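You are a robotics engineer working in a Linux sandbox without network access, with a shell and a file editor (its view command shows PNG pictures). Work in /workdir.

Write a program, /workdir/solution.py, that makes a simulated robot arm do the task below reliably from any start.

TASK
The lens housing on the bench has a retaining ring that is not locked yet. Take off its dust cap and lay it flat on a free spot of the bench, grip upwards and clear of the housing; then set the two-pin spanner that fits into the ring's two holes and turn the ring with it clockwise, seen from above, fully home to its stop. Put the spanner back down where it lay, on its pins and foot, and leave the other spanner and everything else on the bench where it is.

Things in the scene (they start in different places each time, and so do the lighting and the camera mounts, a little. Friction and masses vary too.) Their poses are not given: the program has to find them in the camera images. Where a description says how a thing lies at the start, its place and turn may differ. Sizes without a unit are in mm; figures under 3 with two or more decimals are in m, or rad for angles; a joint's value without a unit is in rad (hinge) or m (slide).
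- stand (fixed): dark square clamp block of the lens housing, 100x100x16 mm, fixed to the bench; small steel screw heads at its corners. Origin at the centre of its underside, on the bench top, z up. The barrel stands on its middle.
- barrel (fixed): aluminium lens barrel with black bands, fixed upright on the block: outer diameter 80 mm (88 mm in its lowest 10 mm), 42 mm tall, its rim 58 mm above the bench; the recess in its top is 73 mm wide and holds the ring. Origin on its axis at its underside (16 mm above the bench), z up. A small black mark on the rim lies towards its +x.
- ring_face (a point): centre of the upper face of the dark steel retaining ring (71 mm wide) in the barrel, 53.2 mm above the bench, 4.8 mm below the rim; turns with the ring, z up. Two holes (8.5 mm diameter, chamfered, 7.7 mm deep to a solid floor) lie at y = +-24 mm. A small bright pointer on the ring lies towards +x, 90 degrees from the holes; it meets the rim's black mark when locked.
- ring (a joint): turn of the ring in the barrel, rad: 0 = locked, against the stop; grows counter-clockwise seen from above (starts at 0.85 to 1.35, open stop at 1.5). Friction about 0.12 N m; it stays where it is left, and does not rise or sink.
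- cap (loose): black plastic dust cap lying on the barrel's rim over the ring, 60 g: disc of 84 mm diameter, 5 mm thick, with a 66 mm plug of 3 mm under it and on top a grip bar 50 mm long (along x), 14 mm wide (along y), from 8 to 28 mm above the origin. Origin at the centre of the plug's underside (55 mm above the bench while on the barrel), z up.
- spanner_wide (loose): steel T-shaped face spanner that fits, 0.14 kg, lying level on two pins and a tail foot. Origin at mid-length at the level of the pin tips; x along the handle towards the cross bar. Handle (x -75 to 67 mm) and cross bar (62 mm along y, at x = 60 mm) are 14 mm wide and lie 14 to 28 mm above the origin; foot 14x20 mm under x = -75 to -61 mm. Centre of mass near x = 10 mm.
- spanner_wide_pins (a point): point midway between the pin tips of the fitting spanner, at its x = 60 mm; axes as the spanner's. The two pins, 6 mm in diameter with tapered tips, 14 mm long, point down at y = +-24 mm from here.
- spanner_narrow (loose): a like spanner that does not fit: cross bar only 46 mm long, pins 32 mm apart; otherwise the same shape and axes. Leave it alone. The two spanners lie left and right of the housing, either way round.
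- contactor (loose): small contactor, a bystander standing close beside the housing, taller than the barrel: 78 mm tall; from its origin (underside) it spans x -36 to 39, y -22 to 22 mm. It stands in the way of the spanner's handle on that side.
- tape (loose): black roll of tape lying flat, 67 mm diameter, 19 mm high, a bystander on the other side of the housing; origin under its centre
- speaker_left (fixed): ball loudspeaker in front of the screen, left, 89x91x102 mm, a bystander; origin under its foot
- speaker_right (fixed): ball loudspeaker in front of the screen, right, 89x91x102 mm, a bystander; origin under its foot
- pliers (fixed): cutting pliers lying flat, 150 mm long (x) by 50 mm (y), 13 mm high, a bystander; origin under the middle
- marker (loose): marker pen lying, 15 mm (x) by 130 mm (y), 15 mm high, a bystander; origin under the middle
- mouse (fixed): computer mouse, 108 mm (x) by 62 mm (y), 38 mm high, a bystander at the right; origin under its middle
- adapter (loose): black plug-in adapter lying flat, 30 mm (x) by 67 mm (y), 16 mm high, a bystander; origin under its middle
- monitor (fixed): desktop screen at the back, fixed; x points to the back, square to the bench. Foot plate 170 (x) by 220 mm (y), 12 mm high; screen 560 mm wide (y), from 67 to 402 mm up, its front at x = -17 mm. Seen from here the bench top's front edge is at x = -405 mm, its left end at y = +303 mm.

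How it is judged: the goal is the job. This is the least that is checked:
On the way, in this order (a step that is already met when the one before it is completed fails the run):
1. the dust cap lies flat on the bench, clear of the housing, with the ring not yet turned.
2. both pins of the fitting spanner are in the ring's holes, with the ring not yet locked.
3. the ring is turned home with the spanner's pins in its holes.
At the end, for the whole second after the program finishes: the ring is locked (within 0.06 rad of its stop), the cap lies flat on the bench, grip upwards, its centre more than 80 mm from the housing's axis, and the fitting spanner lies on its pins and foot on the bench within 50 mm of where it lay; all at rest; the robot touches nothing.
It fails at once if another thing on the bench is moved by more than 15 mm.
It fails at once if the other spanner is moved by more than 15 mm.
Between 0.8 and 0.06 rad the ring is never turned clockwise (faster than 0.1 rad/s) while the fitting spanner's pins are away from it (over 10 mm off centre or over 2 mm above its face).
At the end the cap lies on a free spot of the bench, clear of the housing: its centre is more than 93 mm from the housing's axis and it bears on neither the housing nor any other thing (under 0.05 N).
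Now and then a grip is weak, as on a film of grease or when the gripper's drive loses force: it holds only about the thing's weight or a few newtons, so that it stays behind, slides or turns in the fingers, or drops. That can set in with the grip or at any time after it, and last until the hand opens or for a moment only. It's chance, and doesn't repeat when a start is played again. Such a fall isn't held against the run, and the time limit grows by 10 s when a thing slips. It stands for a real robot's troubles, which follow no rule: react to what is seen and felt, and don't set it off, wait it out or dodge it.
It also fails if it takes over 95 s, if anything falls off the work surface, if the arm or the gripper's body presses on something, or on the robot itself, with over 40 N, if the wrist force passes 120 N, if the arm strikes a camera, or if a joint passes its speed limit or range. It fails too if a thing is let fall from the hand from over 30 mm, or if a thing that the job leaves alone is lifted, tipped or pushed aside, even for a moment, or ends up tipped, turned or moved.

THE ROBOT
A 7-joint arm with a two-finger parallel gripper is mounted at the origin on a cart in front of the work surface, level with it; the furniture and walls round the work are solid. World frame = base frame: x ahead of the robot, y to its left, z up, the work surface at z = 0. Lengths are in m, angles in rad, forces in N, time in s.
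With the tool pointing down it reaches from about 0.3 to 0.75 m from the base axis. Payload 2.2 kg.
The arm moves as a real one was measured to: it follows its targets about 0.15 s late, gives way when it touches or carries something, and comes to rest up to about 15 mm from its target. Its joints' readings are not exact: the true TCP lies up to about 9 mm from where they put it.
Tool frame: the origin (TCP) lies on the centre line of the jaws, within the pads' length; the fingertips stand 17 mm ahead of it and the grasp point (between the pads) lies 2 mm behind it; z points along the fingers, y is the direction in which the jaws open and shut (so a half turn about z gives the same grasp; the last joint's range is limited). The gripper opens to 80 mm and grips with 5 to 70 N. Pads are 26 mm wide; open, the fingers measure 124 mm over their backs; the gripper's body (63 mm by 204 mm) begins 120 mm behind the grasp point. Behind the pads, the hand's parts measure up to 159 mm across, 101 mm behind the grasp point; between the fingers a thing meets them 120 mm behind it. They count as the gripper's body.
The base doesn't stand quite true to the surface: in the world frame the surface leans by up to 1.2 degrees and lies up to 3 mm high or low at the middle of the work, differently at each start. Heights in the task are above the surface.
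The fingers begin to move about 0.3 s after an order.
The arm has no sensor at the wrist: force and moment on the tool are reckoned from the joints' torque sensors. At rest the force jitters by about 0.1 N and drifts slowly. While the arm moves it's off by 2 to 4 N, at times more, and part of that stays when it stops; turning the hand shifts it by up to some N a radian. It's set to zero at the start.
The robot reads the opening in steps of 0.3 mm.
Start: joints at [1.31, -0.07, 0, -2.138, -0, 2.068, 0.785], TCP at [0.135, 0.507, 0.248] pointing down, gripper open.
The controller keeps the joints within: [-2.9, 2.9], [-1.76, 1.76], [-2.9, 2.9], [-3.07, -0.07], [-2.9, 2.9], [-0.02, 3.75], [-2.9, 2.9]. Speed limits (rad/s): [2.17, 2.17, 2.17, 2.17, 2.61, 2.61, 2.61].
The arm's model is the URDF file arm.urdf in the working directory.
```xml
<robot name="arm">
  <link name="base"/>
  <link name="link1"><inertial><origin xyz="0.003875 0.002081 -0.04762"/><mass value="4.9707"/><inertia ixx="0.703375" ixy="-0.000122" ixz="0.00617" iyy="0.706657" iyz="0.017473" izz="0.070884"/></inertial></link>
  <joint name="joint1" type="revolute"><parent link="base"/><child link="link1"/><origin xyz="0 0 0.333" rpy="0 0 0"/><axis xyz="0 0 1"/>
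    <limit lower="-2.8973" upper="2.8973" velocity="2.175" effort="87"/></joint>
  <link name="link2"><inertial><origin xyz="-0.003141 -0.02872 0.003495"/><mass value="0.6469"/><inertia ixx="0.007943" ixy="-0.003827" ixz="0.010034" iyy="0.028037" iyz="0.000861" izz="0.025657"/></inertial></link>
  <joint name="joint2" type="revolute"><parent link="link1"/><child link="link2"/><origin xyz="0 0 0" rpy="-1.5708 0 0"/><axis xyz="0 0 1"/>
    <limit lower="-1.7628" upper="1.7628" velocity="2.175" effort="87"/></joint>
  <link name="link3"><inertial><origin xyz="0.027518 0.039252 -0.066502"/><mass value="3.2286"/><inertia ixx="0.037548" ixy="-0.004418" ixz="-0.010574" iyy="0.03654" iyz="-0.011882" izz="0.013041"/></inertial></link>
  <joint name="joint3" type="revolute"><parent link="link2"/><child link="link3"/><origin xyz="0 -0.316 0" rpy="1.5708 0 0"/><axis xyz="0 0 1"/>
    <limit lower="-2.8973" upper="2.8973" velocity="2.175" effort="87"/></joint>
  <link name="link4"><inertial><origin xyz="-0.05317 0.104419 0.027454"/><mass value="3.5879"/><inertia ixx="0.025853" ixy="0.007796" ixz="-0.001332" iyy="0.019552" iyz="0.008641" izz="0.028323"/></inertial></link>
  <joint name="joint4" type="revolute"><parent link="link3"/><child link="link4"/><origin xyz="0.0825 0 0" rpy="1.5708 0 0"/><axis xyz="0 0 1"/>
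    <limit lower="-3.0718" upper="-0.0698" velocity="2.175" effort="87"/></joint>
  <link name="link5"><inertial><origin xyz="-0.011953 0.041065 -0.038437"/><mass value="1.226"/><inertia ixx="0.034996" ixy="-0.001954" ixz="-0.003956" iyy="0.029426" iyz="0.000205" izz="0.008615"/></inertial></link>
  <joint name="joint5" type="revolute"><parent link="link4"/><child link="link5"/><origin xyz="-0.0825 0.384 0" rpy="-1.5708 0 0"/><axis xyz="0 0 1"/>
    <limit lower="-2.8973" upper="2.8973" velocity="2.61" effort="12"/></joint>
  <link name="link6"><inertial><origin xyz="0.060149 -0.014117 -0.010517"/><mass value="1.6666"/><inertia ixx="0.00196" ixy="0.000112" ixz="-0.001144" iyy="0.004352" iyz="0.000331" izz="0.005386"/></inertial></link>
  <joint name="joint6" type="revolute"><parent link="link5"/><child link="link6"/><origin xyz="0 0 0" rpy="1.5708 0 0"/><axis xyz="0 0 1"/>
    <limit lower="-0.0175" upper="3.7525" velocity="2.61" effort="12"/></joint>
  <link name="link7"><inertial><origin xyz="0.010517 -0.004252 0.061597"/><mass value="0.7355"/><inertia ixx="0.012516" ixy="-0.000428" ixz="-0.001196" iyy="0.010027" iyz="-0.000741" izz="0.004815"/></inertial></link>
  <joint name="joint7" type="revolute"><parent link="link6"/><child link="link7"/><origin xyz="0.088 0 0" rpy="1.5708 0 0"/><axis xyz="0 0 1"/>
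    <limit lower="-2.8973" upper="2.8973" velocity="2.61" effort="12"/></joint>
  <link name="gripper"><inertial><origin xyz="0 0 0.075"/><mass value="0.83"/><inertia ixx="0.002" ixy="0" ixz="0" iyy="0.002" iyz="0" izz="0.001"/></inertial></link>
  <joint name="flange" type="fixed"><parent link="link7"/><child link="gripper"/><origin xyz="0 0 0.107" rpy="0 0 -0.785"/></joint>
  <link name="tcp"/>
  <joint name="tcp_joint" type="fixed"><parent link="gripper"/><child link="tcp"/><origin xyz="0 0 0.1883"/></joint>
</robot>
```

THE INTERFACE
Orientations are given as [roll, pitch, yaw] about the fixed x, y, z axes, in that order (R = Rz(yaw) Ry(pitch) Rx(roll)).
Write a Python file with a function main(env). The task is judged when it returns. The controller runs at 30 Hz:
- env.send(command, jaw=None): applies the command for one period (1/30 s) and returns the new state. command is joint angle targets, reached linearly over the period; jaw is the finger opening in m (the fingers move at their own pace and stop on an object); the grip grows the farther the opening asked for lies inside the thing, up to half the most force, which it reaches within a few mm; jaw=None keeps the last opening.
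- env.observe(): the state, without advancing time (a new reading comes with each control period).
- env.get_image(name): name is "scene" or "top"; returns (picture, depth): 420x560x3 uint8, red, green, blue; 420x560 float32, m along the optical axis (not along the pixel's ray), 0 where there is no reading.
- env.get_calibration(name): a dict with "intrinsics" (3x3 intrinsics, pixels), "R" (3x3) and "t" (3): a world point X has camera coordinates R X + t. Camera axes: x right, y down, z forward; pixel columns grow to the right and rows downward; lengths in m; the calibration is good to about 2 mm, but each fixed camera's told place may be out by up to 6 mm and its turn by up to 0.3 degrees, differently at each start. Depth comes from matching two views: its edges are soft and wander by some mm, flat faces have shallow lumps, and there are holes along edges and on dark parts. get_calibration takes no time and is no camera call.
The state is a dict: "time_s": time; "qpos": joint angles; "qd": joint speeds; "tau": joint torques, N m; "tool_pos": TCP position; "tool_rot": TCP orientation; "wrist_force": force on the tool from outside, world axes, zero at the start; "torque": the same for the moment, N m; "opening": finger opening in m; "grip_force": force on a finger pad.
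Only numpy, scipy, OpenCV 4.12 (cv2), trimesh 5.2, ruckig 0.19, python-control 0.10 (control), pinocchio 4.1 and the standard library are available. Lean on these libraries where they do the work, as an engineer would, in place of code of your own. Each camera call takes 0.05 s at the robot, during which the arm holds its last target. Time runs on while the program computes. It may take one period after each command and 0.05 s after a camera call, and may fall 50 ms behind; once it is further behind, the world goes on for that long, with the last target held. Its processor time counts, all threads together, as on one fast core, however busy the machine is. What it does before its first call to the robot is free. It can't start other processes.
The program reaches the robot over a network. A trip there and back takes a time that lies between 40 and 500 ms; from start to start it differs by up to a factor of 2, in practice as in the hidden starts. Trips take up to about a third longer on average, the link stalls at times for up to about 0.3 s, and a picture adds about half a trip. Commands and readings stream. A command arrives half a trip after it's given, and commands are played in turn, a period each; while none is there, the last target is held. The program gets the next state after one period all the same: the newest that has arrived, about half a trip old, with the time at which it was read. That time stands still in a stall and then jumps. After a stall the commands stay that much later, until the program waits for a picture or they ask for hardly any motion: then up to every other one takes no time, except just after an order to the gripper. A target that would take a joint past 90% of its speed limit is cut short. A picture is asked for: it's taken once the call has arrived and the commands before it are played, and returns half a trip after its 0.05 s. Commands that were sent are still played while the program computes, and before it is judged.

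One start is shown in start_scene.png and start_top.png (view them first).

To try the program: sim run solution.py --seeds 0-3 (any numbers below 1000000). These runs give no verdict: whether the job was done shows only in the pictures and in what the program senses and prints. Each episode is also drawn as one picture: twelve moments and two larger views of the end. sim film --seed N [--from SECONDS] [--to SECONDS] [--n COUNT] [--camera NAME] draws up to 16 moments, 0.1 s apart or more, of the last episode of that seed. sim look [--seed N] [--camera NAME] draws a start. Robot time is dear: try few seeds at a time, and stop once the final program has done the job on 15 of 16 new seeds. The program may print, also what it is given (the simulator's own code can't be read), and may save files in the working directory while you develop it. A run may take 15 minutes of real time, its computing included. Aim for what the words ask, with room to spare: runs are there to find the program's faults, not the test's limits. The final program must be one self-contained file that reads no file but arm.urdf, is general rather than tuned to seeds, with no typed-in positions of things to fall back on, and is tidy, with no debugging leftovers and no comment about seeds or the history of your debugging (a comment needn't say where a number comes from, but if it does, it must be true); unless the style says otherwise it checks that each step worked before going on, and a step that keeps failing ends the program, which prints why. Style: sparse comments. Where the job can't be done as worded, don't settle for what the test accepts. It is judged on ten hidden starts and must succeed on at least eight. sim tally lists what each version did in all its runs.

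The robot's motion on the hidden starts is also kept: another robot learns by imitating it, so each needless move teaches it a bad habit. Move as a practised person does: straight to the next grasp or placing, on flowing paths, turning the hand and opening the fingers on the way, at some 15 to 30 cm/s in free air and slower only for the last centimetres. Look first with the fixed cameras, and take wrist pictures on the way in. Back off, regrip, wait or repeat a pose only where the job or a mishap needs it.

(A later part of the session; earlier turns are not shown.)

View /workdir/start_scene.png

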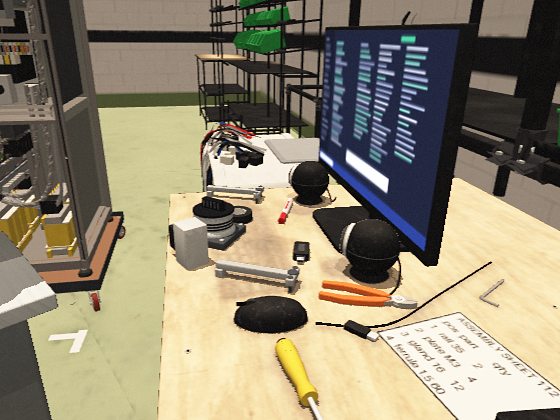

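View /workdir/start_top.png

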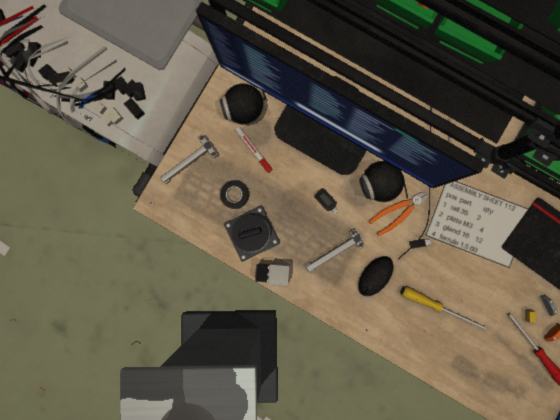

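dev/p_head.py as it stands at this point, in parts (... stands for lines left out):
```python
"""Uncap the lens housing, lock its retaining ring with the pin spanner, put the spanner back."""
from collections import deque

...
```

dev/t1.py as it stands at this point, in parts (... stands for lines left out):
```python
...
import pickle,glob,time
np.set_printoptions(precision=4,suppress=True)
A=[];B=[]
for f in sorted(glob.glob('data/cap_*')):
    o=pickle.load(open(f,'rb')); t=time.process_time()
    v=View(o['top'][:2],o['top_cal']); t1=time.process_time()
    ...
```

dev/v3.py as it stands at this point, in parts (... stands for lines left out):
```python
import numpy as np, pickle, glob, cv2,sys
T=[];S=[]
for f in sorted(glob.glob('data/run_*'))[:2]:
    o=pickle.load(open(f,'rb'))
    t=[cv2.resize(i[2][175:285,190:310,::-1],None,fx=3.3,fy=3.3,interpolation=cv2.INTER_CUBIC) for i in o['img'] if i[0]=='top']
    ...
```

```bash
cd /workdir; cat > solution.py <<'E'
"""Uncap the lens housing, lock its retaining ring with the pin spanner, put the spanner back."""
from collections import deque, namedtuple
from itertools import product

import cv2
import numpy as np
import pinocchio as pin
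import ruckig
from scipy import ndimage, optimize
from scipy.spatial import cKDTree
from scipy.spatial.transform import Rotation

cv2.setNumThreads(1)

DT = 1 / 30
MM = 1e-3
UP = np.array([0.0, 0.0, 1.0])
X, Y, Z, YAW, LEAN = np.eye(5)

FINGERTIP = 0.017
CAP_ON_BARREL, CAP_DISC, CAP_RADIUS = 0.055, 0.008, 0.042
RIM, RING_FACE, HOLE_DEPTH = 0.058, 0.0532, 0.0077
SPANNER_TOP, WIDE, NARROW = 0.028, 0.024, 0.016
FAST = 0.28
ATTEMPTS = 4


class Failed(Exception):
    pass


class Slipped(Exception):
    pass


def wrap(angle, period=2 * np.pi):
    return (angle + period / 2) % period - period / 2


def along(yaw):
    return np.stack([np.cos(yaw), np.sin(yaw)], -1)


def turned(points, yaw):
    c, s = np.cos(yaw), np.sin(yaw)
    return np.asarray(points) @ np.array([[c, s], [-s, c]])


def placed(points, pose):
    return turned(points, pose[2]) + pose[:2]


def grid(x0, x1, y0, y1, step):
    return np.stack(np.meshgrid(np.arange(x0, x1 + step / 2, step),
                                np.arange(y0, y1 + step / 2, step), indexing="ij"), -1)


def at_height(xy, z):
    return np.c_[xy, np.full(len(xy), z)]


# ---------------------------------------------------------------- shapes (signed distances, positive inside)

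def box(p, x0, x1, half_width):
    return np.minimum(np.minimum(p[..., 0] - x0, x1 - p[..., 0]), half_width - abs(p[..., 1]))


def disc(p, radius, x=0.0, y=0.0):
    return radius - np.hypot(p[..., 0] - x, p[..., 1] - y)


def tee(p, pin_y=WIDE):
    """A spanner, with the origin between its pins."""
    return np.maximum(box(p, -0.135, 0.007, 0.007), box(p, -0.007, 0.007, pin_y + 0.007))


def soft(distance, blur=0.8 * MM):
    return 0.5 + 0.5 * np.tanh(distance / (2 * blur))


def points_in(shape, step, margin=0.0):
    p = grid(-0.144, 0.06, -0.06, 0.06, step).reshape(-1, 2)
    return p[shape(p) > -margin]


def spanner_pattern(pin_y):
    """Bright steel with a dark hub and a dark stud over each pin."""
    p = points_in(tee, 1.2 * MM, 2 * MM)
    dark = np.maximum(disc(p, 0.008), disc(abs(p), 0.0045, y=pin_y))
    return p, soft(np.minimum(tee(p, pin_y) - MM, -dark))


def part(pattern, keep):
    return pattern[0][keep], pattern[1][keep]


SPANNER_LOOK = {y: spanner_pattern(y) for y in (WIDE, NARROW)}
SPANNER_POINTS = points_in(tee, 6 * MM, MM)
CIRCLE = along(np.arange(12) * np.pi / 6)
FINGER_POINTS = grid(-0.012, 0.012, -0.03, 0.03, 0.012).reshape(-1, 2)


# ---------------------------------------------------------------- seeing

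class View:
    """Pictures of one camera, in the bench frame (z = height above the bench top)."""

    def __init__(self, shots, calibration, bench=None):
        self.colour = np.mean([s[0] for s in shots], 0, dtype=np.float32)
        self.grey = cv2.cvtColor(self.colour, cv2.COLOR_RGB2GRAY)
        self.blue = np.ascontiguousarray(self.colour[..., 2])
        log = np.log(self.blue + 8)
        self.detail = np.tanh(3 * (log - cv2.GaussianBlur(log, (0, 0), 2.5)))  # hardly changed by shadows
        depths = np.array([s[1] for s in shots])
        count = (depths > 0).sum(0, dtype=np.float32)
        depth = depths.sum(0) / np.maximum(count, 1)
        self.valid = count > 0
        self.K, R, t = calibration["intrinsics"], calibration["R"], calibration["t"]
        v, u = np.indices(depth.shape, np.float32)
        rays = np.dstack([u * depth, v * depth, depth])
        to_world = R.T @ np.c_[np.linalg.inv(self.K), -t]
        self.bench = fit_bench(cv2.transform(rays, to_world)[self.valid]) if bench is None else bench
        self.R, self.t = R @ self.bench.rotation, R @ self.bench.translation + t
        self.eye = -self.R.T @ self.t
        self.points = cv2.transform(rays, self.R.T @ np.c_[np.linalg.inv(self.K), -self.t])
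        nearest = ndimage.distance_transform_edt(~self.valid, return_distances=False, return_indices=True)
        self.height = cv2.medianBlur(self.points[..., 2][tuple(nearest)], 3)
        self.covered = cv2.dilate(np.float32(self.height > 0.15), np.ones((5, 5)))

    def sample(self, image, xy, z):
        homography = self.K @ np.c_[self.R[:, :2], z * self.R[:, 2] + self.t]
        uv = cv2.perspectiveTransform(np.float32(xy).reshape(-1, xy.shape[-2], 2), homography)
        values = cv2.remap(image, uv, None, cv2.INTER_CUBIC, borderMode=cv2.BORDER_REPLICATE)
        return values.reshape(xy.shape[:-1] + image.shape[2:])

    def visible(self, pattern, pose, z):
        return part(pattern, self.sample(self.covered, placed(pattern[0], pose), z) < 0.5)

    def match(self, image, pattern, poses, z):
        """Correlation of a flat pattern with the image, for each pose (x, y, yaw)."""
        points, values = pattern
        poses = np.atleast_2d(poses)
        xy = (np.exp(1j * poses[:, 2:]) * (points @ [1, 1j]) + (poses[:, :2] @ [1, 1j])[:, None]).astype(np.complex64)
        seen = self.sample(image, xy.view(np.float32).reshape(len(poses), -1, 2), z)
        seen = seen - seen.mean(1, keepdims=True)
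        values = np.float32(values - values.mean())
        return seen @ values / (np.linalg.norm(seen, axis=1) * np.linalg.norm(values) + 1e-9)

    def fit(self, image, pattern, guess, z, reach, turns=None, step=2 * MM):
        """Best pose of a pattern near a guess, and its correlation. Without `turns` the yaw is kept."""
        free = np.diag([MM, MM, 0.02])[:2 if turns is None else 3]
        shifts = grid(-reach, reach, -reach, reach, step).reshape(-1, 2)
        poses = guess + np.array([[*s, a] for s in shifts for a in ([0] if turns is None else turns)])
        thin = part(pattern, slice(None, None, 1 + len(pattern[1]) // 500))
        start = poses[np.argmax(self.match(image, thin, poses, z))]
        best = optimize.minimize(lambda p: -self.match(image, pattern, start + p @ free, z)[0], np.zeros(len(free)),
                                 method="Nelder-Mead", options=dict(
                                     initial_simplex=np.eye(len(free) + 1, len(free), -1), xatol=0.05, maxfev=90))
        return start + best.x @ free, -best.fun

    def search(self, shape, size, z, turns, step=5 * MM):
        """Poses within reach where the heights look like a shape, best first."""
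        xy = grid(0.15, 0.9, -0.62, 0.3, step)
        heights = np.clip(self.sample(self.height, xy, z), 0, 1.5 * z)
        local = grid(-size, size, -size, size, step)
        errors = []
        for yaw in turns:
            expected, used = np.float32(shape(turned(local, -yaw)))
            squares = cv2.filter2D(heights ** 2, -1, used) - 2 * cv2.filter2D(heights, -1, used * expected)
            errors.append((squares + (used * expected ** 2).sum()) / used.sum())
        error, which = np.min(errors, 0), np.argmin(errors, 0)
        peaks = sorted(map(tuple, np.argwhere(error == ndimage.minimum_filter(error, 13))), key=error.__getitem__)
        return [np.r_[xy[p], turns[which[p]]] for p in peaks[:8]]


def fit_bench(points):
    points = points[::3]
    reach = np.hypot(points[:, 0], points[:, 1])
    points = points[(abs(points[:, 2]) < 0.03) & (reach > 0.25) & (reach < 0.8) & (points[:, 0] > 0.1)]
    basis = np.c_[points[:, :2], np.ones(len(points))]
    flat = np.ones(len(points), bool)
    for tolerance in (0.012, 0.008, 0.006, 0.005, 0.004, 0.004, 0.004, 0.004):
        plane = np.linalg.lstsq(basis[flat], points[flat, 2], rcond=None)[0]
        flat = abs(basis @ plane - points[:, 2]) < tolerance
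    return pin.SE3(Rotation.from_rotvec([plane[1], -plane[0], 0]).as_matrix(), plane[2] * UP)


def find_housing(view):
    """Axis of the housing, from the capped barrel and the stand's four screw heads."""
    def capped(p):
        inside = disc(p, CAP_RADIUS)
        return np.where(inside > 0, 0.066, 0.010), (inside > 0.004) | ((inside < -0.006) & (inside > -0.016))

    def heads(p):
        return disc(abs(p), 0.004, 0.041, 0.041)

    p = points_in(heads, 1.2 * MM, 3 * MM)
    for guess in view.search(capped, 0.06, 0.063, [0.0])[:3]:
        pose, score = view.fit(view.detail, (p, soft(heads(p))), guess, 0.018, 0.008, np.arange(0, np.pi / 2, 0.06))
        if score > 0.7:
            return pose[:2]
    raise Failed("the housing is not to be seen")


def find_grip(view, centre, base):
    """Pose of the grip bar of a cap whose origin lies at the height `base`, and how well it shows."""
    p = points_in(lambda p: disc(p, 0.034), 2 * MM)
    bar = box(p, -0.025, 0.025, 0.007)
    poses = np.array([[*centre, a] for a in np.arange(0, np.pi, 0.03)])
    score = (view.match(view.height, (p, soft(bar, 2 * MM)), poses, base + 0.028)
             + view.match(view.grey, (p, -np.exp(-(bar / 0.002) ** 2)), poses, base + 0.024))
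    return poses[np.argmax(score)], score.max() / 2


def fit_cap(view, guess, reach):
    """Centre of the cap on the bench near a guess, and how well it matches."""
    p = points_in(lambda p: -abs(disc(p, CAP_RADIUS)), 1.5 * MM, 5 * MM)
    edge = view.visible((p, soft(-disc(p, CAP_RADIUS))), np.r_[guess, 0], CAP_DISC)
    if len(edge[0]) < len(p) / 2:
        return guess, 0.0
    pose, score = view.fit(np.log(view.colour[..., 0] + 8), edge, np.r_[guess, 0], CAP_DISC, reach, step=3 * MM)
    return pose[:2], score


def fit_spanner(view, guess):
    """Pose of a spanner standing on the bench near a guess, how well it matches, and whether it is the wide one."""
    pose, score = view.fit(view.blue, SPANNER_LOOK[WIDE], guess, SPANNER_TOP, 0.009, np.arange(-3, 4) * 0.05, 3 * MM)
    wide, narrow = (view.match(view.blue, part(look, look[0][:, 0] > -0.01), pose, SPANNER_TOP)[0]
                    for look in (SPANNER_LOOK[WIDE], SPANNER_LOOK[NARROW]))
    return pose, score, wide > narrow + 0.1


def find_spanner(view):
    def lying(p):
        inside = tee(p - [0.06, 0], 0.022)
        return 0.024 * soft(inside, 1.5 * MM), inside > -0.012

    for guess in view.search(lying, 0.09, SPANNER_TOP, np.arange(40) * np.pi / 20):
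        pose, score, wide = fit_spanner(view, guess + np.r_[0.06 * along(guess[2]), 0])
        if wide and score > 0.65:
            return pose
    raise Failed("the fitting spanner is not to be seen standing on the bench")


Ring = namedtuple("Ring", "centre pointer mark")


def find_ring(view, housing, mark=None):
    """The ring's centre, and the directions of its pointer and of the mark on the rim."""
    def rim(p):
        return 0.00175 - abs(disc(p, 0.03825))

    def arc(radius, angles, z):
        return view.sample(view.detail, centre + radius * along(angles[:, None] + [-0.02, 0, 0.02]), z).mean(1)

    p = points_in(rim, MM, 2.5 * MM)
    centre = view.fit(view.detail, (p, soft(rim(p))), np.r_[housing, 0], RIM, 2 * MM)[0][:2]
    p = points_in(lambda p: 0.006 - abs(disc(p, WIDE)), 1.2 * MM)
    turns = np.arange(0, np.pi, 0.008)
    scores = view.match(view.detail, (p, soft(disc(abs(p), 0.004, y=WIDE))), [[*centre, a] for a in turns], 0.05)
    if scores.max() < 0.4:
        raise Failed("the ring's holes are not to be seen")
    pointers = turns[np.argmax(scores)] + np.array([0, np.pi])
    if mark is not None:
        return Ring(centre, mark + wrap(pointers[0] - mark, np.pi), mark)
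    opened = np.arange(0.78, 1.42, 0.01)
    rims = [arc(0.03825, pointer - opened, RIM) for pointer in pointers]
    k = np.argmax(arc(0.0325, pointers, RING_FACE) + [np.median(r) - r.min() for r in rims])
    return Ring(centre, pointers[k], pointers[k] - opened[np.argmin(rims[k])])


class Clutter:
    """What stands on the bench, as maps seen from above."""

    STEP = 4 * MM

    def __init__(self, view, housing):
        self.xy = grid(0.0, 0.95, -0.7, 0.65, self.STEP)
        steady = view.valid & (cv2.morphologyEx(view.height, cv2.MORPH_GRADIENT, np.ones((3, 3))) < 0.05)
        points = np.c_[view.points[steady][:, :2], view.height[steady]]
        points = points[(points[:, 2] > 0.004) & (points[:, 2] < 0.45) & (np.hypot(*points[:, :2].T) > 0.27)]
        self.tall = cKDTree(points[points[:, 2] > 0.09][::2])
        self.tops = np.zeros(self.xy.shape[:2])
        low = points[points[:, 2] < 0.13]
        np.maximum.at(self.tops, self.cells(low[:, :2]), low[:, 2])
        high = (self.tops > 0.04) & (disc(self.xy, 0.055, *housing) < 0)
        self.to_high = ndimage.distance_transform_edt(~high) * self.STEP
        self.near_tops = ndimage.maximum_filter(self.tops, 11)

        flat = abs(self.sample_smooth(view, view.height)) < 0.005
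        colour = np.log(self.sample_smooth(view, view.colour) + 8)
        warmth = colour[..., 0] - colour[..., 2]
        bare = flat & (abs(warmth - np.median(warmth[flat])) < 0.25)
        labels, _ = ndimage.label(~bare, np.ones((3, 3)))
        bare |= np.bincount(labels.ravel())[labels] < 8
        self.room = ndimage.distance_transform_edt(bare) * self.STEP

    def sample_smooth(self, view, image):
        return view.sample(cv2.GaussianBlur(image, (0, 0), 0.8), self.xy, 0.0)

    def cells(self, xy):
        index = np.rint((xy - self.xy[0, 0]) / self.STEP).astype(int)
        return tuple(np.moveaxis(np.clip(index, 0, np.array(self.xy.shape[:2]) - 1), -1, 0))

    def set_disc(self, centre, height):
        self.near_tops[disc(self.xy, CAP_RADIUS + 0.02, *centre) > 0] = height
        self.near_tops = np.maximum(self.near_tops, ndimage.maximum_filter(
            np.where(disc(self.xy, CAP_RADIUS + 0.01, *centre) > 0, 0, self.tops), 11))

    def top_under(self, outline, start, end):
        """The highest thing near an outline that is moved straight between two poses (x, y, yaw)."""
        return max(self.near_tops[self.cells(placed(outline, p))].max() for p in np.linspace(start, end, 25))


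# ---------------------------------------------------------------- moving

Leg = namedtuple("Leg", "pose speed blend", defaults=(FAST, 0.02))


def length(move):
    return max(np.linalg.norm(move[:3]), 0.17 * np.linalg.norm(move[3:]))


def flowing(start, legs):
    """Poses, one per period, along straight legs; each begins `blend` before the one before it has ended."""
    steps, before = np.zeros((0, 5)), None
    origin = start
    for leg in legs:
        distance = length(leg.pose - start)
        if distance < 1e-5:
            continue
        task, profile = ruckig.InputParameter(1), ruckig.Trajectory(1)
        task.target_position, task.max_velocity = [distance], [leg.speed]
        task.max_acceleration, task.max_jerk = [0.7], [4.0]
        ruckig.Ruckig(1).calculate(task, profile)
        gone = np.array([profile.at_time(t)[0][0] for t in np.arange(DT, profile.duration + DT, DT)])
        overlap = 0 if before is None else min((before[-1] - before < leg.blend).sum(), (gone < leg.blend).sum(),
                                               len(before) // 2 + 1)
        steps = np.vstack([steps, np.zeros((len(gone) - overlap, 5))])
        steps[-len(gone):] += np.outer(np.diff(gone, prepend=0) / distance, leg.pose - start)
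        start, before = leg.pose, gone
    return origin + np.cumsum(steps, 0)


def attitude(pose):
    return pin.rpy.rpyToMatrix(np.pi, pose[4], pose[3])


class Arm:
    """Moves a point of the hand, `tip`. A pose is (x, y, z, yaw, lean about the jaw axis) in the bench frame."""

    HAND_STIFFNESS = np.diag([750.0, 750, 750, 15, 15, 15])
    JOINT_STIFFNESS = np.diag([40.0, 30, 50, 25, 35, 25, 10])
    FRICTION = np.array([1.0, 1.2, 0.9, 1.0, 1.0, 0.9, 0.38])
    LOWER = np.array([-2.85, -1.7, -2.85, -3.02, -2.85, 0.03, -2.85])
    UPPER = np.array([2.85, 1.7, 2.85, -0.12, 2.85, 3.7, 2.85])
    LIMBS = [("link2", (0, 0, 0), "link4", (0, 0, 0), 0.085),
             ("link4", (0, 0, 0), "link5", (0, 0, -0.24), 0.075),
             ("link5", (0, 0, -0.24), "link5", (0, 0.085, -0.02), 0.055),
             ("link5", (0, 0.08, 0), "link5", (0, -0.005, 0), 0.055),
             ("link5", (0, 0, 0), "link7", (0, 0, 0), 0.048),
             ("link7", (0, 0, -0.035), "link7", (0, 0, 0.09), 0.047),
             ("gripper", (0, -0.075, 0.035), "gripper", (0, 0.075, 0.035), 0.035)]
    RADII = np.repeat([limb[4] for limb in LIMBS], 6)

    def __init__(self, env, model, bench):
        self.env, self.model, self.data, self.bench = env, model, model.createData(), bench
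        self.tcp, self.flange = model.getFrameId("tcp"), model.getFrameId("gripper")
        self.state = env.observe()
        self.q = self.state["qpos"].copy()
        self.tip = FINGERTIP * UP
        self.offset = np.zeros(3)  # from where the joints put the hand to where the camera sees it
        self.goal = self.pose()
        self.past = deque([self.q] * 18, 18)
        self.felt = deque(maxlen=24)
        self.slide, self.trim = np.zeros(7), np.zeros(7)
        self.jaw, self.holding = None, False

    def jacobian(self, q, frame):
        return pin.computeFrameJacobian(self.model, self.data, q, frame, pin.LOCAL_WORLD_ALIGNED)

    def ik(self, pose, q, tip=None, steps=2):
        rotation = attitude(pose)
        target = self.bench * pin.SE3(rotation, pose[:3] - self.offset - rotation @ (self.tip if tip is None else tip))
        for _ in range(steps):
            jacobian = np.vstack([self.jacobian(q, self.tcp), np.eye(7)[2]])
            now = pin.updateFramePlacement(self.model, self.data, self.tcp)
            error = np.r_[target.translation - now.translation, pin.log3(target.rotation @ now.rotation.T), -q[2]]
            step = np.linalg.solve(jacobian.T @ jacobian + 1e-5 * np.eye(7), jacobian.T @ error)
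            q = q + step / max(1.0, abs(step).max() / 0.5)
        return q if steps == 2 or abs(error).max() < 0.01 else None

    def joints(self, pose, tip=None):
        """Joint angles for a pose, or None if it is out of range."""
        heading = np.arctan2(pose[1], pose[0])
        q = self.ik(pose, np.array([heading, 0.3, 0, -2.1, 0, 2.4, 0.785 + heading - pose[3]]), tip, 6)
        return q if q is not None and np.all((q > self.LOWER + 0.06) & (q < self.UPPER - 0.06)) else None

    def balls(self, q):
        """Centres of the balls, of radius RADII, that stand for the arm's body."""
        pin.framesForwardKinematics(self.model, self.data, q)
        ends = np.array([[self.data.oMf[self.model.getFrameId(link)].act(np.array(point, float))
                          for link, point in (limb[:2], limb[2:4])] for limb in self.LIMBS])
        centres = np.linspace(ends[:, 0], ends[:, 1], 6, axis=1).reshape(-1, 3)
        return (centres - self.bench.translation) @ self.bench.rotation + self.offset

    def pose(self, q=None):
        """The pose at some joint angles, by default the measured ones."""
        q = self.state["qpos"] if q is None else q
        pin.framesForwardKinematics(self.model, self.data, q)
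        hand = self.bench.actInv(self.data.oMf[self.tcp])
        rough = 0.785 + q[0] + q[2] - q[6]
        yaw = rough + wrap(np.arctan2(hand.rotation[0, 1], -hand.rotation[1, 1]) - rough)
        return np.r_[hand.act(self.tip) + self.offset, yaw, np.arcsin(-hand.rotation[:2, 2] @ along(yaw))]

    def refer(self, tip=None, offset=None):
        """Changes what poses refer to, without moving."""
        self.tip = self.tip if tip is None else tip
        self.offset = self.offset if offset is None else offset
        self.goal = self.pose(self.q)

    def step(self, pose, yields=()):
        """One period. Joint friction is cancelled, and so is the remaining error, except along the axes `yields`."""
        q = self.ik(pose, self.q)
        self.slide = np.clip(self.slide + (q - self.q) / 0.002, -1, 1)
        self.goal, self.q = pose, q
        self.past.append(q)
        due = np.array(self.past)[:10]
        error = np.clip(self.state["qpos"], due.min(0), due.max(0)) - self.state["qpos"]
        if yields:
            jacobian = self.jacobian(q, self.tcp)
            error -= np.linalg.pinv(jacobian)[:, yields] @ jacobian[list(yields)] @ error
        jacobian = self.jacobian(q, self.flange)
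        stiffness = jacobian.T @ self.HAND_STIFFNESS @ jacobian + self.JOINT_STIFFNESS
        stuck = abs(self.state["qd"]) < 0.005
        self.slide = np.clip(self.slide + stuck * 4 * DT * np.clip(error / 0.003, -1, 1), -1, 1)
        self.trim += 0.4 * DT * stiffness @ np.clip(error, -0.01, 0.01)
        self.trim = np.clip(self.trim, -2 * self.FRICTION, 2 * self.FRICTION)
        command = q + np.linalg.solve(stiffness, 0.9 * self.FRICTION * self.slide + self.trim)
        time = self.state["time_s"]
        self.state = self.env.send(np.clip(command, self.LOWER, self.UPPER), jaw=self.jaw)
        if self.state["time_s"] > time:
            self.felt.append((self.state["time_s"], self.pose(), self.state["wrist_force"], self.state["torque"]))
        if self.holding and self.state["opening"] < 0.006:
            self.holding = False
            raise Slipped("it is no longer between the fingers")

    def go(self, *legs, yields=()):
        for pose in flowing(self.goal, legs):
            self.step(pose, yields)

    def hold(self, seconds, until=lambda: False, yields=()):
        for _ in range(round(seconds / DT)):
            self.step(self.goal, yields)
            if until():
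                return True
        return False

    def settle(self, tolerance):
        self.hold(1.2, lambda: length(self.pose() - self.goal) < tolerance and abs(self.state["qd"]).max() < 0.03)

    def speed(self):
        now, then = self.felt[-1], self.felt[-3]
        return (now[1] - then[1]) / (now[0] - then[0])

    def push(self):
        """The recent rise of the upward force on the hand."""
        forces = [f[2][2] for f in self.felt]
        return np.mean(forces[-2:]) - np.median(forces)

    def land(self, legs, lowest, speed, force=3.0):
        """Follows the legs and creeps on down; returns the pose of contact, or None if there is none above `lowest`."""
        above = legs[-1].pose if legs else self.goal
        for pose in flowing(self.goal, [*legs, Leg(above + (lowest - above[2]) * Z, speed, 0.003)]):
            creeping = pose[2] < above[2] + 0.002
            self.step(pose, (2,) if creeping else ())
            if creeping and self.pose()[2] < above[2] + 0.015 and self.push() > force and self.speed()[2] > -0.4 * speed:
                return self.pose()
        return self.pose() if self.hold(0.5, lambda: self.push() > force, (2,)) else None

    def grasp(self):
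        """Closes the fingers, giving way to the thing; tells whether it is firmly held."""
        self.jaw = 0.0
        self.hold(1.6, lambda: self.state["grip_force"] > 25 or self.state["opening"] < 0.006, (0, 1, 2))
        self.hold(0.1, yields=(0, 1, 2))
        self.holding = 0.008 < self.state["opening"] < 0.018 and self.state["grip_force"] > 20
        return self.holding

    def release(self, opening):
        self.jaw, self.holding = opening, False
        if not self.hold(1.6, lambda: self.state["opening"] > min(0.02, opening - 0.002), (0, 1, 2)):
            raise Failed("the fingers do not open")


# ---------------------------------------------------------------- the job

Plan = namedtuple("Plan", "tip pick seat")
CAP_OPENING, SPANNER_OPENING = 0.046, 0.032


def flat(pose, turn=0.0):
    return pose[[0, 1, 3]] + [0, 0, turn]


class Job:
    def __init__(self, env):
        model = pin.buildModelFromUrdf("arm.urdf")
        self.env, self.calibration = env, env.get_calibration("top")
        view = View([env.get_image("top") for _ in range(2)], self.calibration)
        self.bench, self.eye = view.bench, view.eye
        self.housing = find_housing(view)
        self.cap, self.cap_base = find_grip(view, self.housing, CAP_ON_BARREL)[0], CAP_ON_BARREL
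        self.spanner = self.home = find_spanner(view)
        self.clutter = Clutter(view, self.housing)
        self.arm = Arm(env, model, self.bench)
        self.ring = None
        self.clues = [(np.eye(2)[i], 0.0, 0.007) for i in range(2)]

    def picture(self):
        return View([self.env.get_image("top")], self.calibration, self.bench)

    # ---- where the arm may be

    def gap(self, q):
        """Distance from the arm's body to the tall things."""
        return (self.clutter.tall.query(self.arm.balls(q), distance_upper_bound=0.15)[0] - Arm.RADII).min()

    def in_sight(self, q, points, margin=0.004):
        balls, rays = self.arm.balls(q) - self.eye, points - self.eye
        rays /= np.linalg.norm(rays, axis=1, keepdims=True)
        return np.all((balls ** 2).sum(1) - (rays @ balls.T) ** 2 > (Arm.RADII + margin) ** 2, 1)

    def route(self, end, outline=FINGER_POINTS, turn=0.0, margin=0.025, blend=0.02):
        """Legs up, over everything on the way, and down to `end`, for an outline whose underside is at the tip."""
        start = self.arm.goal
        z = self.clutter.top_under(outline, flat(start, turn), flat(end, turn)) + margin
        return [Leg(start + max(z - start[2], 0) * Z), Leg(end + max(z - end[2], 0) * Z, FAST, blend),
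                Leg(end, FAST, blend)]

    def look(self, near, points):
        """Takes a picture from the pose nearest to `near` at which the arm hides none of the points."""
        arm = self.arm
        shifts = grid(-0.24, 0.12, -0.3, 0.3, 0.03).reshape(-1, 2)
        detour = np.hypot(*shifts.T) + 0.7 * np.hypot(*(near[:2] + shifts - arm.goal[:2]).T)
        for count, shift in enumerate(shifts[np.argsort(detour)]):
            pose = near + np.r_[shift, 0, 0, 0]
            q = arm.joints(pose) if np.hypot(*pose[:2]) > 0.3 else None
            if q is not None and self.in_sight(q, points, 0.008).all() and self.gap(q) > 0.025:
                pose[2] = max(pose[2], self.route(pose)[1].pose[2] if count else 0)
                arm.go(*self.route(pose))
                arm.hold(0.15)
                return self.picture()
        raise Failed("there is no pose that leaves the camera a free view")

    def ring_points(self):
        return at_height(self.housing + 0.04 * CIRCLE, RIM)

    # ---- where the hand truly is

    def reading(self):
        return self.arm.pose()[:2] - self.arm.offset[:2]

    def learn(self, *clues):
        """Each clue is (a, b, spread) for a . offset = b."""
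        self.clues += clues
        a, b, spread = map(np.array, zip(*self.clues))
        self.arm.refer(offset=np.r_[np.linalg.lstsq(a / spread[:, None], b / spread, rcond=None)[0], self.arm.offset[2]])

    def learn_from_sighting(self, taken, seen, spread):
        """Both are (hand yaw, seen position - reading): the thing is centred in the jaws and keeps its place along them."""
        x0, x1, y1 = along(taken[0]), along(seen[0]), along(seen[0] + np.pi / 2)
        self.learn((y1, y1 @ seen[1], spread), (x1 - x0, x1 @ seen[1] - x0 @ taken[1], spread + 0.001))

    # ---- planning

    def plan_spanner(self, pointer, to_turn, from_yaw):
        """Chooses the handle's side and the grasp: free to swing, in the camera's sight, with little turning."""
        sweep = np.linspace(0.05, -to_turn - 0.15, 10)
        outline = np.vstack([SPANNER_POINTS, FINGER_POINTS * [1, 0.8] - [0.054, 0]])
        head = at_height(grid(-0.007, 0.007, -0.03, 0.03, 0.012).reshape(-1, 2), 0)
        tail = at_height(grid(-0.135, -0.095, 0, 0, 0.008).reshape(-1, 2), 0)
        best = (np.inf, None)
        for yaw in pointer + np.array([0, np.pi]):
            room = min(self.clutter.to_high[self.clutter.cells(placed(outline, np.r_[self.housing, yaw + a]))].min()
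                       for a in sweep)
            if room < 0.004:
                continue
            for flip, back in product((0, np.pi), (0.0, 0.1, 0.2, -0.12)):
                lean = -back * np.cos(flip)
                pick = np.r_[self.spanner[:2], 0, wrap(self.spanner[2] + flip - 0.5) + 0.5, lean]
                seat = np.r_[self.housing, RING_FACE, wrap(yaw + flip - 1.1) + 1.1, lean]
                fingertips = np.array([0.054 * np.cos(flip), 0, -0.0135 + 0.013 * min(back, 0)])
                tip = FINGERTIP * UP + attitude(lean * LEAN).T @ fingertips
                qs = [self.arm.joints(p, tip) for p in (seat + 0.012 * Z, seat + sweep[-1] * YAW, pick, pick + 0.1 * Z)]
                if any(q is None for q in qs):
                    continue
                seen = [self.in_sight(qs[0], at_height(placed(p[:, :2], np.r_[self.housing, yaw]), 0.093)).mean()
                        for p in (head, tail)]
                cost = (abs(seat[3] - pick[3]) + abs(pick[3] - from_yaw) + 3 * abs(back)
                        - 4 * max(seen[0], 0.6 * seen[1]) + 400 * max(0.02 - room, 0)
                        + 400 * max(0.025 - min(map(self.gap, qs)), 0))
                best = min(best, (cost, Plan(tip, pick, seat)), key=lambda b: b[0])
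        return best[1]

    def likely_plan(self):
        """The plan for a ring not yet seen: the handle will swing on the side away from the tall neighbour."""
        around = np.arange(0, 2 * np.pi, 0.1)
        blocked = around[np.argmin(self.clutter.to_high[self.clutter.cells(self.housing + 0.075 * along(around))])]
        return self.plan_spanner(blocked + 0.3, 0.6, self.arm.goal[3])

    def free_spot(self, look_pose):
        """A place for the cap with room all round, near the way to the spanner and in sight from there."""
        clutter = self.clutter
        apart = -disc(clutter.xy, 0, *self.housing)
        reach = np.linalg.norm(clutter.xy, axis=-1)
        free = (clutter.room > CAP_RADIUS + 0.012) & (apart > 0.12) & (reach > 0.35) & (reach < 0.7)
        spots = clutter.xy[free]
        if not len(spots):
            raise Failed("there is no free spot for the cap")
        cost = (np.linalg.norm(spots - self.cap[:2], axis=1) + 0.5 * np.linalg.norm(spots - self.spanner[:2], axis=1)
                + 10 * np.maximum(CAP_RADIUS + 0.028 - clutter.room[free], 0))
        q = self.arm.joints(look_pose)
        if q is not None:
            rims = at_height((spots[:, None] + 0.05 * CIRCLE).reshape(-1, 2), CAP_DISC)
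            cost += 0.15 * (1 - self.in_sight(q, rims).reshape(len(spots), -1).mean(1))
        for spot in spots[np.argsort(cost)]:
            q = self.arm.joints(np.r_[spot, CAP_DISC, look_pose[3], 0])
            if q is not None and self.gap(q) > 0.025:
                return spot
        raise Failed("no free spot for the cap is within reach")

    def over_spanner(self, yaw):
        return np.r_[placed([-0.054, 0], self.spanner), SPANNER_TOP + 0.04, yaw, 0]

    # ---- the cap

    def take_cap(self, next_yaw):
        arm = self.arm
        top = self.cap_base + CAP_DISC
        grips = [np.r_[self.cap[:2], top + 0.016, self.cap[2] + k * np.pi, 0] for k in range(-2, 3)]
        grip = min((g for g in grips if arm.joints(g) is not None),
                   key=lambda g: abs(g[3] - next_yaw) + 0.3 * abs(g[3] - arm.goal[3]))
        arm.jaw = CAP_OPENING
        contact = arm.land(self.route(grip, margin=0.045, blend=0.03), top - 0.03, 0.03)
        if contact is None:
            raise Slipped("the fingers did not find the cap")
        if self.cap_base == CAP_ON_BARREL:
            arm.refer(offset=arm.offset + (top - contact[2]) * UP)
        arm.jaw = 0.0
        arm.go(Leg(arm.goal + (top + 0.002 - arm.goal[2]) * Z), yields=(2,))
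        if not arm.grasp():
            raise Slipped("the grip on the cap is not firm")
        taken = (arm.pose()[3], self.cap[:2] - self.reading())
        arm.refer(tip=arm.tip + (arm.pose()[2] - self.cap_base) * UP)
        arm.go(Leg(np.r_[arm.pose()[:2], arm.goal[2:]]), yields=(0, 1, 2))
        across = along(taken[0] + np.pi / 2)
        if self.cap_base == CAP_ON_BARREL:
            self.learn((across, across @ taken[1], 0.004))
        return taken

    def lay_cap(self, spot, yaw):
        arm = self.arm
        self.clutter.set_disc(self.cap[:2], RIM if self.cap_base else 0)
        legs = self.route(np.r_[spot, 0.012, yaw, 0], CAP_RADIUS * np.vstack([CIRCLE, CIRCLE / 2]), margin=0.022,
                          blend=0.014)
        contact = arm.land(legs, -0.025, 0.03)
        if contact is None or abs(contact[2]) > 0.012:
            raise Slipped("the cap did not come down on the bench")
        print(f"cap down at {contact[2] / MM:.1f} mm")
        arm.jaw = CAP_OPENING
        arm.go(Leg(arm.goal + (contact[2] - arm.goal[2]) * Z), yields=(2,))
        laid = (arm.pose()[3], self.reading())
        arm.release(CAP_OPENING)
        self.clutter.set_disc(spot, 0.028)
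        return laid

    def uncap(self):
        arm = self.arm
        plan = self.likely_plan()
        hover = self.over_spanner(plan.pick[3] if plan else wrap(self.spanner[2]))
        spot = self.free_spot(hover)
        taken = self.take_cap(hover[3])
        yaw = taken[0] + wrap(hover[3] - taken[0], np.pi)
        yaw = yaw if arm.joints(np.r_[spot, 0, yaw, 0]) is not None else hover[3]
        laid = self.lay_cap(spot, yaw)
        arm.refer(tip=FINGERTIP * UP)
        view = self.look(hover, np.vstack([self.ring_points(), at_height(spot + 0.035 * CIRCLE, CAP_DISC)]))
        centre, score = fit_cap(view, spot, 0.024)
        print('cap',(centre-spot)/MM,score,find_grip(view,centre,0)[1])
        self.learn_from_sighting(taken, (laid[0], centre - laid[1]), 0.001)
        print('offset',arm.offset/MM)
        return view

    # ---- the spanner

    def take_spanner(self, plan):
        arm = self.arm
        arm.refer(tip=plan.tip)
        arm.jaw = SPANNER_OPENING
        above = plan.pick + 0.02 * Z
        legs = [Leg(above)] if length(above - arm.goal) < 0.07 else self.route(above, FINGER_POINTS + self.fingers(plan))
        arm.go(*legs, Leg(plan.pick, 0.08, 0.008))
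        arm.settle(0.003)
        if not arm.grasp():
            raise Slipped("the grip on the spanner is not firm")
        pose = arm.pose()
        print('picked',(pose-plan.pick)/MM)
        arm.refer(tip=arm.tip - pose[2] * attitude(pose).T @ UP)
        return pose[3], self.spanner[:2] - self.reading()

    @staticmethod
    def fingers(plan):
        return (attitude(plan.pick[4] * LEAN) @ (FINGERTIP * UP - plan.tip))[:2]

    def sight_spanner(self, flip, taken):
        """Measures where the held spanner is, and makes the tip its pins."""
        arm = self.arm
        view = self.picture()
        arm.hold(DT)
        pose = arm.pose()
        guess, z = flat(pose, flip), pose[2] + SPANNER_TOP
        look = SPANNER_LOOK[WIDE]
        seen = guess
        for reach in (0.012, 0.002):
            pattern = view.visible(part(look, abs(look[0][:, 0] + 0.054) > 0.022), seen, z)
            if len(pattern[0]) < 120:
                print('hidden')
                return
            seen, score = view.fit(view.detail, pattern, seen, z, reach, step=1.5 * MM)
        print('sight',len(pattern[0]),(pattern[0][:,0]>-.05).mean(),(seen-guess)/MM,score,(pose-arm.goal)/MM)
        self.env.extra.append(('sight',len(self.env.img)-1,guess,seen,z))
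        self.learn_from_sighting(taken, (pose[3], seen[:2] - self.reading()), 0.001)
        arm.refer(tip=arm.tip + attitude(pose).T @ np.r_[seen[:2] - arm.pose()[:2], 0])
        print('offset',arm.offset/MM)

    def seat_pins(self, seat):
        arm = self.arm

        def seated():
            return arm.pose()[2] < RING_FACE - 0.0045

        arm.go(Leg(seat + 0.005 * Z, 0.06))
        arm.settle(0.0012)
        print('pre',(arm.pose()-seat)/MM)
        contact = arm.land([], RING_FACE - HOLE_DEPTH - 0.016, 0.016)
        if contact is None:
            raise Slipped("the pins met nothing")
        print('contact',(contact-seat)/MM)
        if not seated():
            centre = arm.goal.copy()
            for t in np.arange(0, 4.5, DT):
                radius, angle = 0.0033 * np.sqrt(t), 7.5 * np.sqrt(t)
                arm.step(centre + np.r_[radius * along(angle), -min(0.002 * t, 0.003), 0, 0], (2,))
                if seated():
                    break
            else:
                raise Slipped("the pins did not find the holes")
            print('found',t,(arm.pose()-seat)/MM)
        arm.go(Leg(np.r_[arm.pose()[:2], RING_FACE - HOLE_DEPTH - 0.002, seat[3:]]), yields=(0, 1, 2))

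    def turn_ring(self, angle):
        """Turns clockwise, following the pins, until the stop is felt."""
        arm = self.arm
        start = arm.goal.copy()
        near = start - max(angle - 0.06, 0) * YAW
        pivot = start[:2].copy()
        torques = []
        for pose in flowing(start, [Leg(near, 0.13), Leg(near - 0.4 * YAW, 0.028, 0.005)]):
            pivot += 0.06 * (arm.pose()[:2] - pivot)
            arm.step(np.r_[pivot, pose[2:]], (0, 1, 2, 5))
            torques.append(arm.state["torque"][2])
            rise = np.mean(torques[-2:]) - np.median(torques[-30:])
            if len(torques) > 15 and (rise > 0.7 or rise > 0.25 and arm.speed()[3] > -0.07):
                print('stop',start[3]-arm.pose()[3],angle,rise,(arm.pose()-start)/MM)
                stop = arm.pose()
                arm.go(Leg(np.r_[stop[:2], arm.goal[2], stop[3] + 0.03, start[4]]), yields=(0, 1, 2, 5))
                return
        raise Slipped("the ring's stop was not felt")

    def use_spanner(self):
        arm, ring = self.arm, self.ring
        plan = self.plan_spanner(ring.pointer, ring.pointer - ring.mark, arm.goal[3])
        if plan is None:
            raise Failed("there is no way to swing the spanner")
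        print('plan',plan)
        taken = self.take_spanner(plan)
        q_home = arm.state["qpos"].copy()
        flip = self.spanner[2] - plan.pick[3]
        seat = np.r_[ring.centre, plan.seat[2:]]
        arm.go(*self.route(seat + 0.013 * Z, SPANNER_POINTS, flip, margin=0.018, blend=0.015))
        arm.settle(0.003)
        self.sight_spanner(flip, taken)
        self.seat_pins(seat)
        self.turn_ring(ring.pointer - ring.mark)
        home = arm.pose(q_home)
        legs = self.route(home + 0.008 * Z, SPANNER_POINTS, flip, margin=0.018, blend=0.015)
        contact = arm.land(legs, home[2] - 0.02, 0.025)
        print('down',(contact-home)/MM)
        arm.jaw = SPANNER_OPENING
        arm.go(Leg(arm.goal + (contact[2] - arm.goal[2]) * Z), yields=(2,))
        arm.release(SPANNER_OPENING)
        arm.refer(tip=FINGERTIP * UP)

    def run(self):
        view = self.uncap()
        self.ring = find_ring(view, self.housing)
        print('ring',self.ring,self.ring.pointer-self.ring.mark,(self.ring.centre-self.housing)/MM,self.housing)
        self.use_spanner()
        view = self.look(self.arm.goal + 0.08 * Z, np.vstack([self.ring_points(),
                         at_height(placed(SPANNER_POINTS[::4], self.home), SPANNER_TOP)]))
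        ring = find_ring(view, self.housing, self.ring.mark)
        print('end',ring.pointer-ring.mark,fit_spanner(view,self.home),self.home)


def main(env):
    np.set_printoptions(precision=2,suppress=True)
    try:
        Job(env).run()
    except Failed as reason:
        print("stopped:", reason)
E
cat > dev/t4.py <<'E'
import sys; sys.path[:0]=['.','dev']
from solution import *
from fake import Fake
import pickle,glob,time,cProfile,pstats
np.set_printoptions(precision=3,suppress=True,linewidth=150)
A=[]
for f in sorted(glob.glob('data/cap_*')):
    o=pickle.load(open(f,'rb')); e=Fake(); it=iter(o['top']); e.get_image=lambda n:next(it); e.get_calibration=lambda n:o['top_cal']
    pr=cProfile.Profile(); t=time.process_time(); pr.enable()
    j=Job(e); t1=time.process_time(); p=j.likely_plan(); h=j.over_spanner(p.pick[3]); s=j.free_spot(h); pr.disable()
    print(t1-t,time.process_time()-t1,j.cap,j.spanner,p,s)
    c=j.clutter; im=np.dstack([c.room/.08,c.tops/.1,(c.to_high==0)]); im=(np.clip(im,0,1)*255).astype('u1').copy()
    cv2.circle(im,tuple(int(x) for x in c.cells(s)[::-1]),10,(255,255,255)); A.append(cv2.resize(im[::-1,::-1][20:,100:],None,fx=2.5,fy=2.5))
pstats.Stats(pr).sort_stats('cumtime').print_stats(18)
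cv2.imwrite('dev/Z.png',np.vstack([np.hstack(A[:3]),np.hstack(A[3:])]))
for f in sorted(glob.glob('data/run_*'))[:2]:
    o=pickle.load(open(f,'rb')); T=[i for i in o['img'] if i[0]=='top']; v0=View([i[2:] for i in T[:2]],o['cal']['top']); h=find_housing(v0)
    for k in (3,4):
        v=View([T[k][2:]],o['cal']['top'],v0.bench); r=find_ring(v,h); print(r,r.pointer-r.mark,(r.centre-h)*1e3,fit_cap(v,h+.115*along(-1.5),.024))
E
OMP_NUM_THREADS=1 python dev/t4.py
```

View /workdir/dev/Z.png

```text
2.8757091829999997 0.06338263000000044 [ 0.467 -0.159  1.62 ] [ 0.438 -0.393  5.329] Plan(tip=array([-0.052, -0.   ,  0.036]), pick=array([ 0.438, -0.393,  0.   ,  2.187,  0.1  ]), seat=array([ 0.467, -0.159,  0.053,  0.658,  0.1  ])) [ 0.536 -0.26 ]
1.8571801540000008 0.04696508999999871 [ 0.54  -0.081  1.89 ] [ 0.508 -0.398  5.47 ] Plan(tip=array([ 0.052, -0.   ,  0.036]), pick=array([ 0.508, -0.398,  0.   , -0.813, -0.1  ]), seat=array([ 0.54 , -0.081,  0.053,  0.3  , -0.1  ])) [ 0.568 -0.248]
1.9125093589999995 0.047575076000001104 [ 0.463 -0.123  0.27 ] [ 0.409 -0.406  5.149] Plan(tip=array([-0.05 , -0.   ,  0.041]), pick=array([ 0.409, -0.406,  0.   ,  2.007,  0.2  ]), seat=array([ 0.463, -0.123,  0.053,  0.558,  0.2  ])) [ 0.524 -0.232]
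1.2699108419999998 0.046328894000000176 [ 0.492 -0.148  2.88 ] [ 0.415 -0.424  5.05 ] Plan(tip=array([-0.05 , -0.   ,  0.041]), pick=array([ 0.415, -0.424,  0.   ,  1.908,  0.2  ]), seat=array([ 0.492, -0.148,  0.053,  0.458,  0.2  ])) [ 0.512 -0.28 ]
1.5483641269999993 0.055869553999999155 [ 0.504 -0.147  0.93 ] [ 0.534 -0.039  4.724] Plan(tip=array([-0.05 , -0.   ,  0.041]), pick=array([ 0.534, -0.039,  0.   ,  1.582,  0.2  ]), seat=array([ 0.504, -0.147,  0.053,  0.358,  0.2  ])) [ 0.588 -0.24 ]
0.9151323060000021 0.04792552199999989 [ 0.498 -0.173  0.45 ] [ 0.6   -0.04   5.161] Plan(tip=array([ 0.052, -0.   ,  0.036]), pick=array([ 0.6  , -0.04 ,  0.   , -1.122, -0.1  ]), seat=array([ 0.498, -0.173,  0.053,  0.5  , -0.1  ])) [ 0.504 -0.044]
         36956 function calls in 0.965 seconds

   Ordered by: cumulative time
   List reduced from 278 to 18 due to restriction <18>

   ncalls  tottime  percall  cumtime  percall filename:lineno(function)
        1    0.000    0.000    0.916    0.916 /workdir/solution.py:506(__init__)
        1    0.000    0.000    0.512    0.512 /workdir/solution.py:233(find_spanner)
        2    0.008    0.004    0.508    0.254 /workdir/solution.py:161(search)
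       82    0.472    0.006    0.472    0.006 {filter2D}
        2    0.003    0.002    0.305    0.152 /workdir/solution.py:149(fit)
        1    0.000    0.000    0.303    0.303 /workdir/solution.py:188(find_housing)
      122    0.257    0.002    0.301    0.002 /workdir/solution.py:139(match)
        1    0.016    0.016    0.052    0.052 /workdir/solution.py:277(__init__)
      126    0.002    0.000    0.041    0.000 /workdir/solution.py:130(sample)
        1    0.010    0.010    0.041    0.041 /workdir/solution.py:108(__init__)
        1    0.000    0.000    0.035    0.035 /workdir/solution.py:605(likely_plan)
        1    0.001    0.001    0.035    0.035 /workdir/solution.py:576(plan_spanner)
      126    0.028    0.000    0.028    0.000 {remap}
       34    0.001    0.000    0.025    0.001 /workdir/solution.py:393(joints)
       34    0.008    0.000    0.024    0.001 /workdir/solution.py:382(ik)
        1    0.000    0.000    0.021    0.021 /workdir/solution.py:225(fit_spanner)


Ring(centre=array([ 0.492, -0.148]), pointer=np.float64(5.669592653589794), mark=np.float64(4.519592653589793)) 1.1500000000000004 [0.005 0.229] (array([ 0.499, -0.264]), np.float64(0.8063124418258667))
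Ring(centre=array([ 0.492, -0.148]), pointer=np.float64(5.677592653589793), mark=np.float64(4.517592653589793)) 1.1600000000000001 [-0.005  0.201] (array([ 0.499, -0.264]), np.float64(0.8022352457046509))
Ring(centre=array([ 0.499, -0.173]), pointer=np.float64(1.352), mark=np.float64(0.06199999999999961)) 1.2900000000000005 [0.226 0.382] (array([ 0.508, -0.286]), np.float64(0.9725290536880493))
Ring(centre=array([ 0.499, -0.173]), pointer=np.float64(1.36), mark=np.float64(0.05999999999999961)) 1.3000000000000005 [0.224 0.409] (array([ 0.508, -0.286]), np.float64(0.9723814129829407))
```

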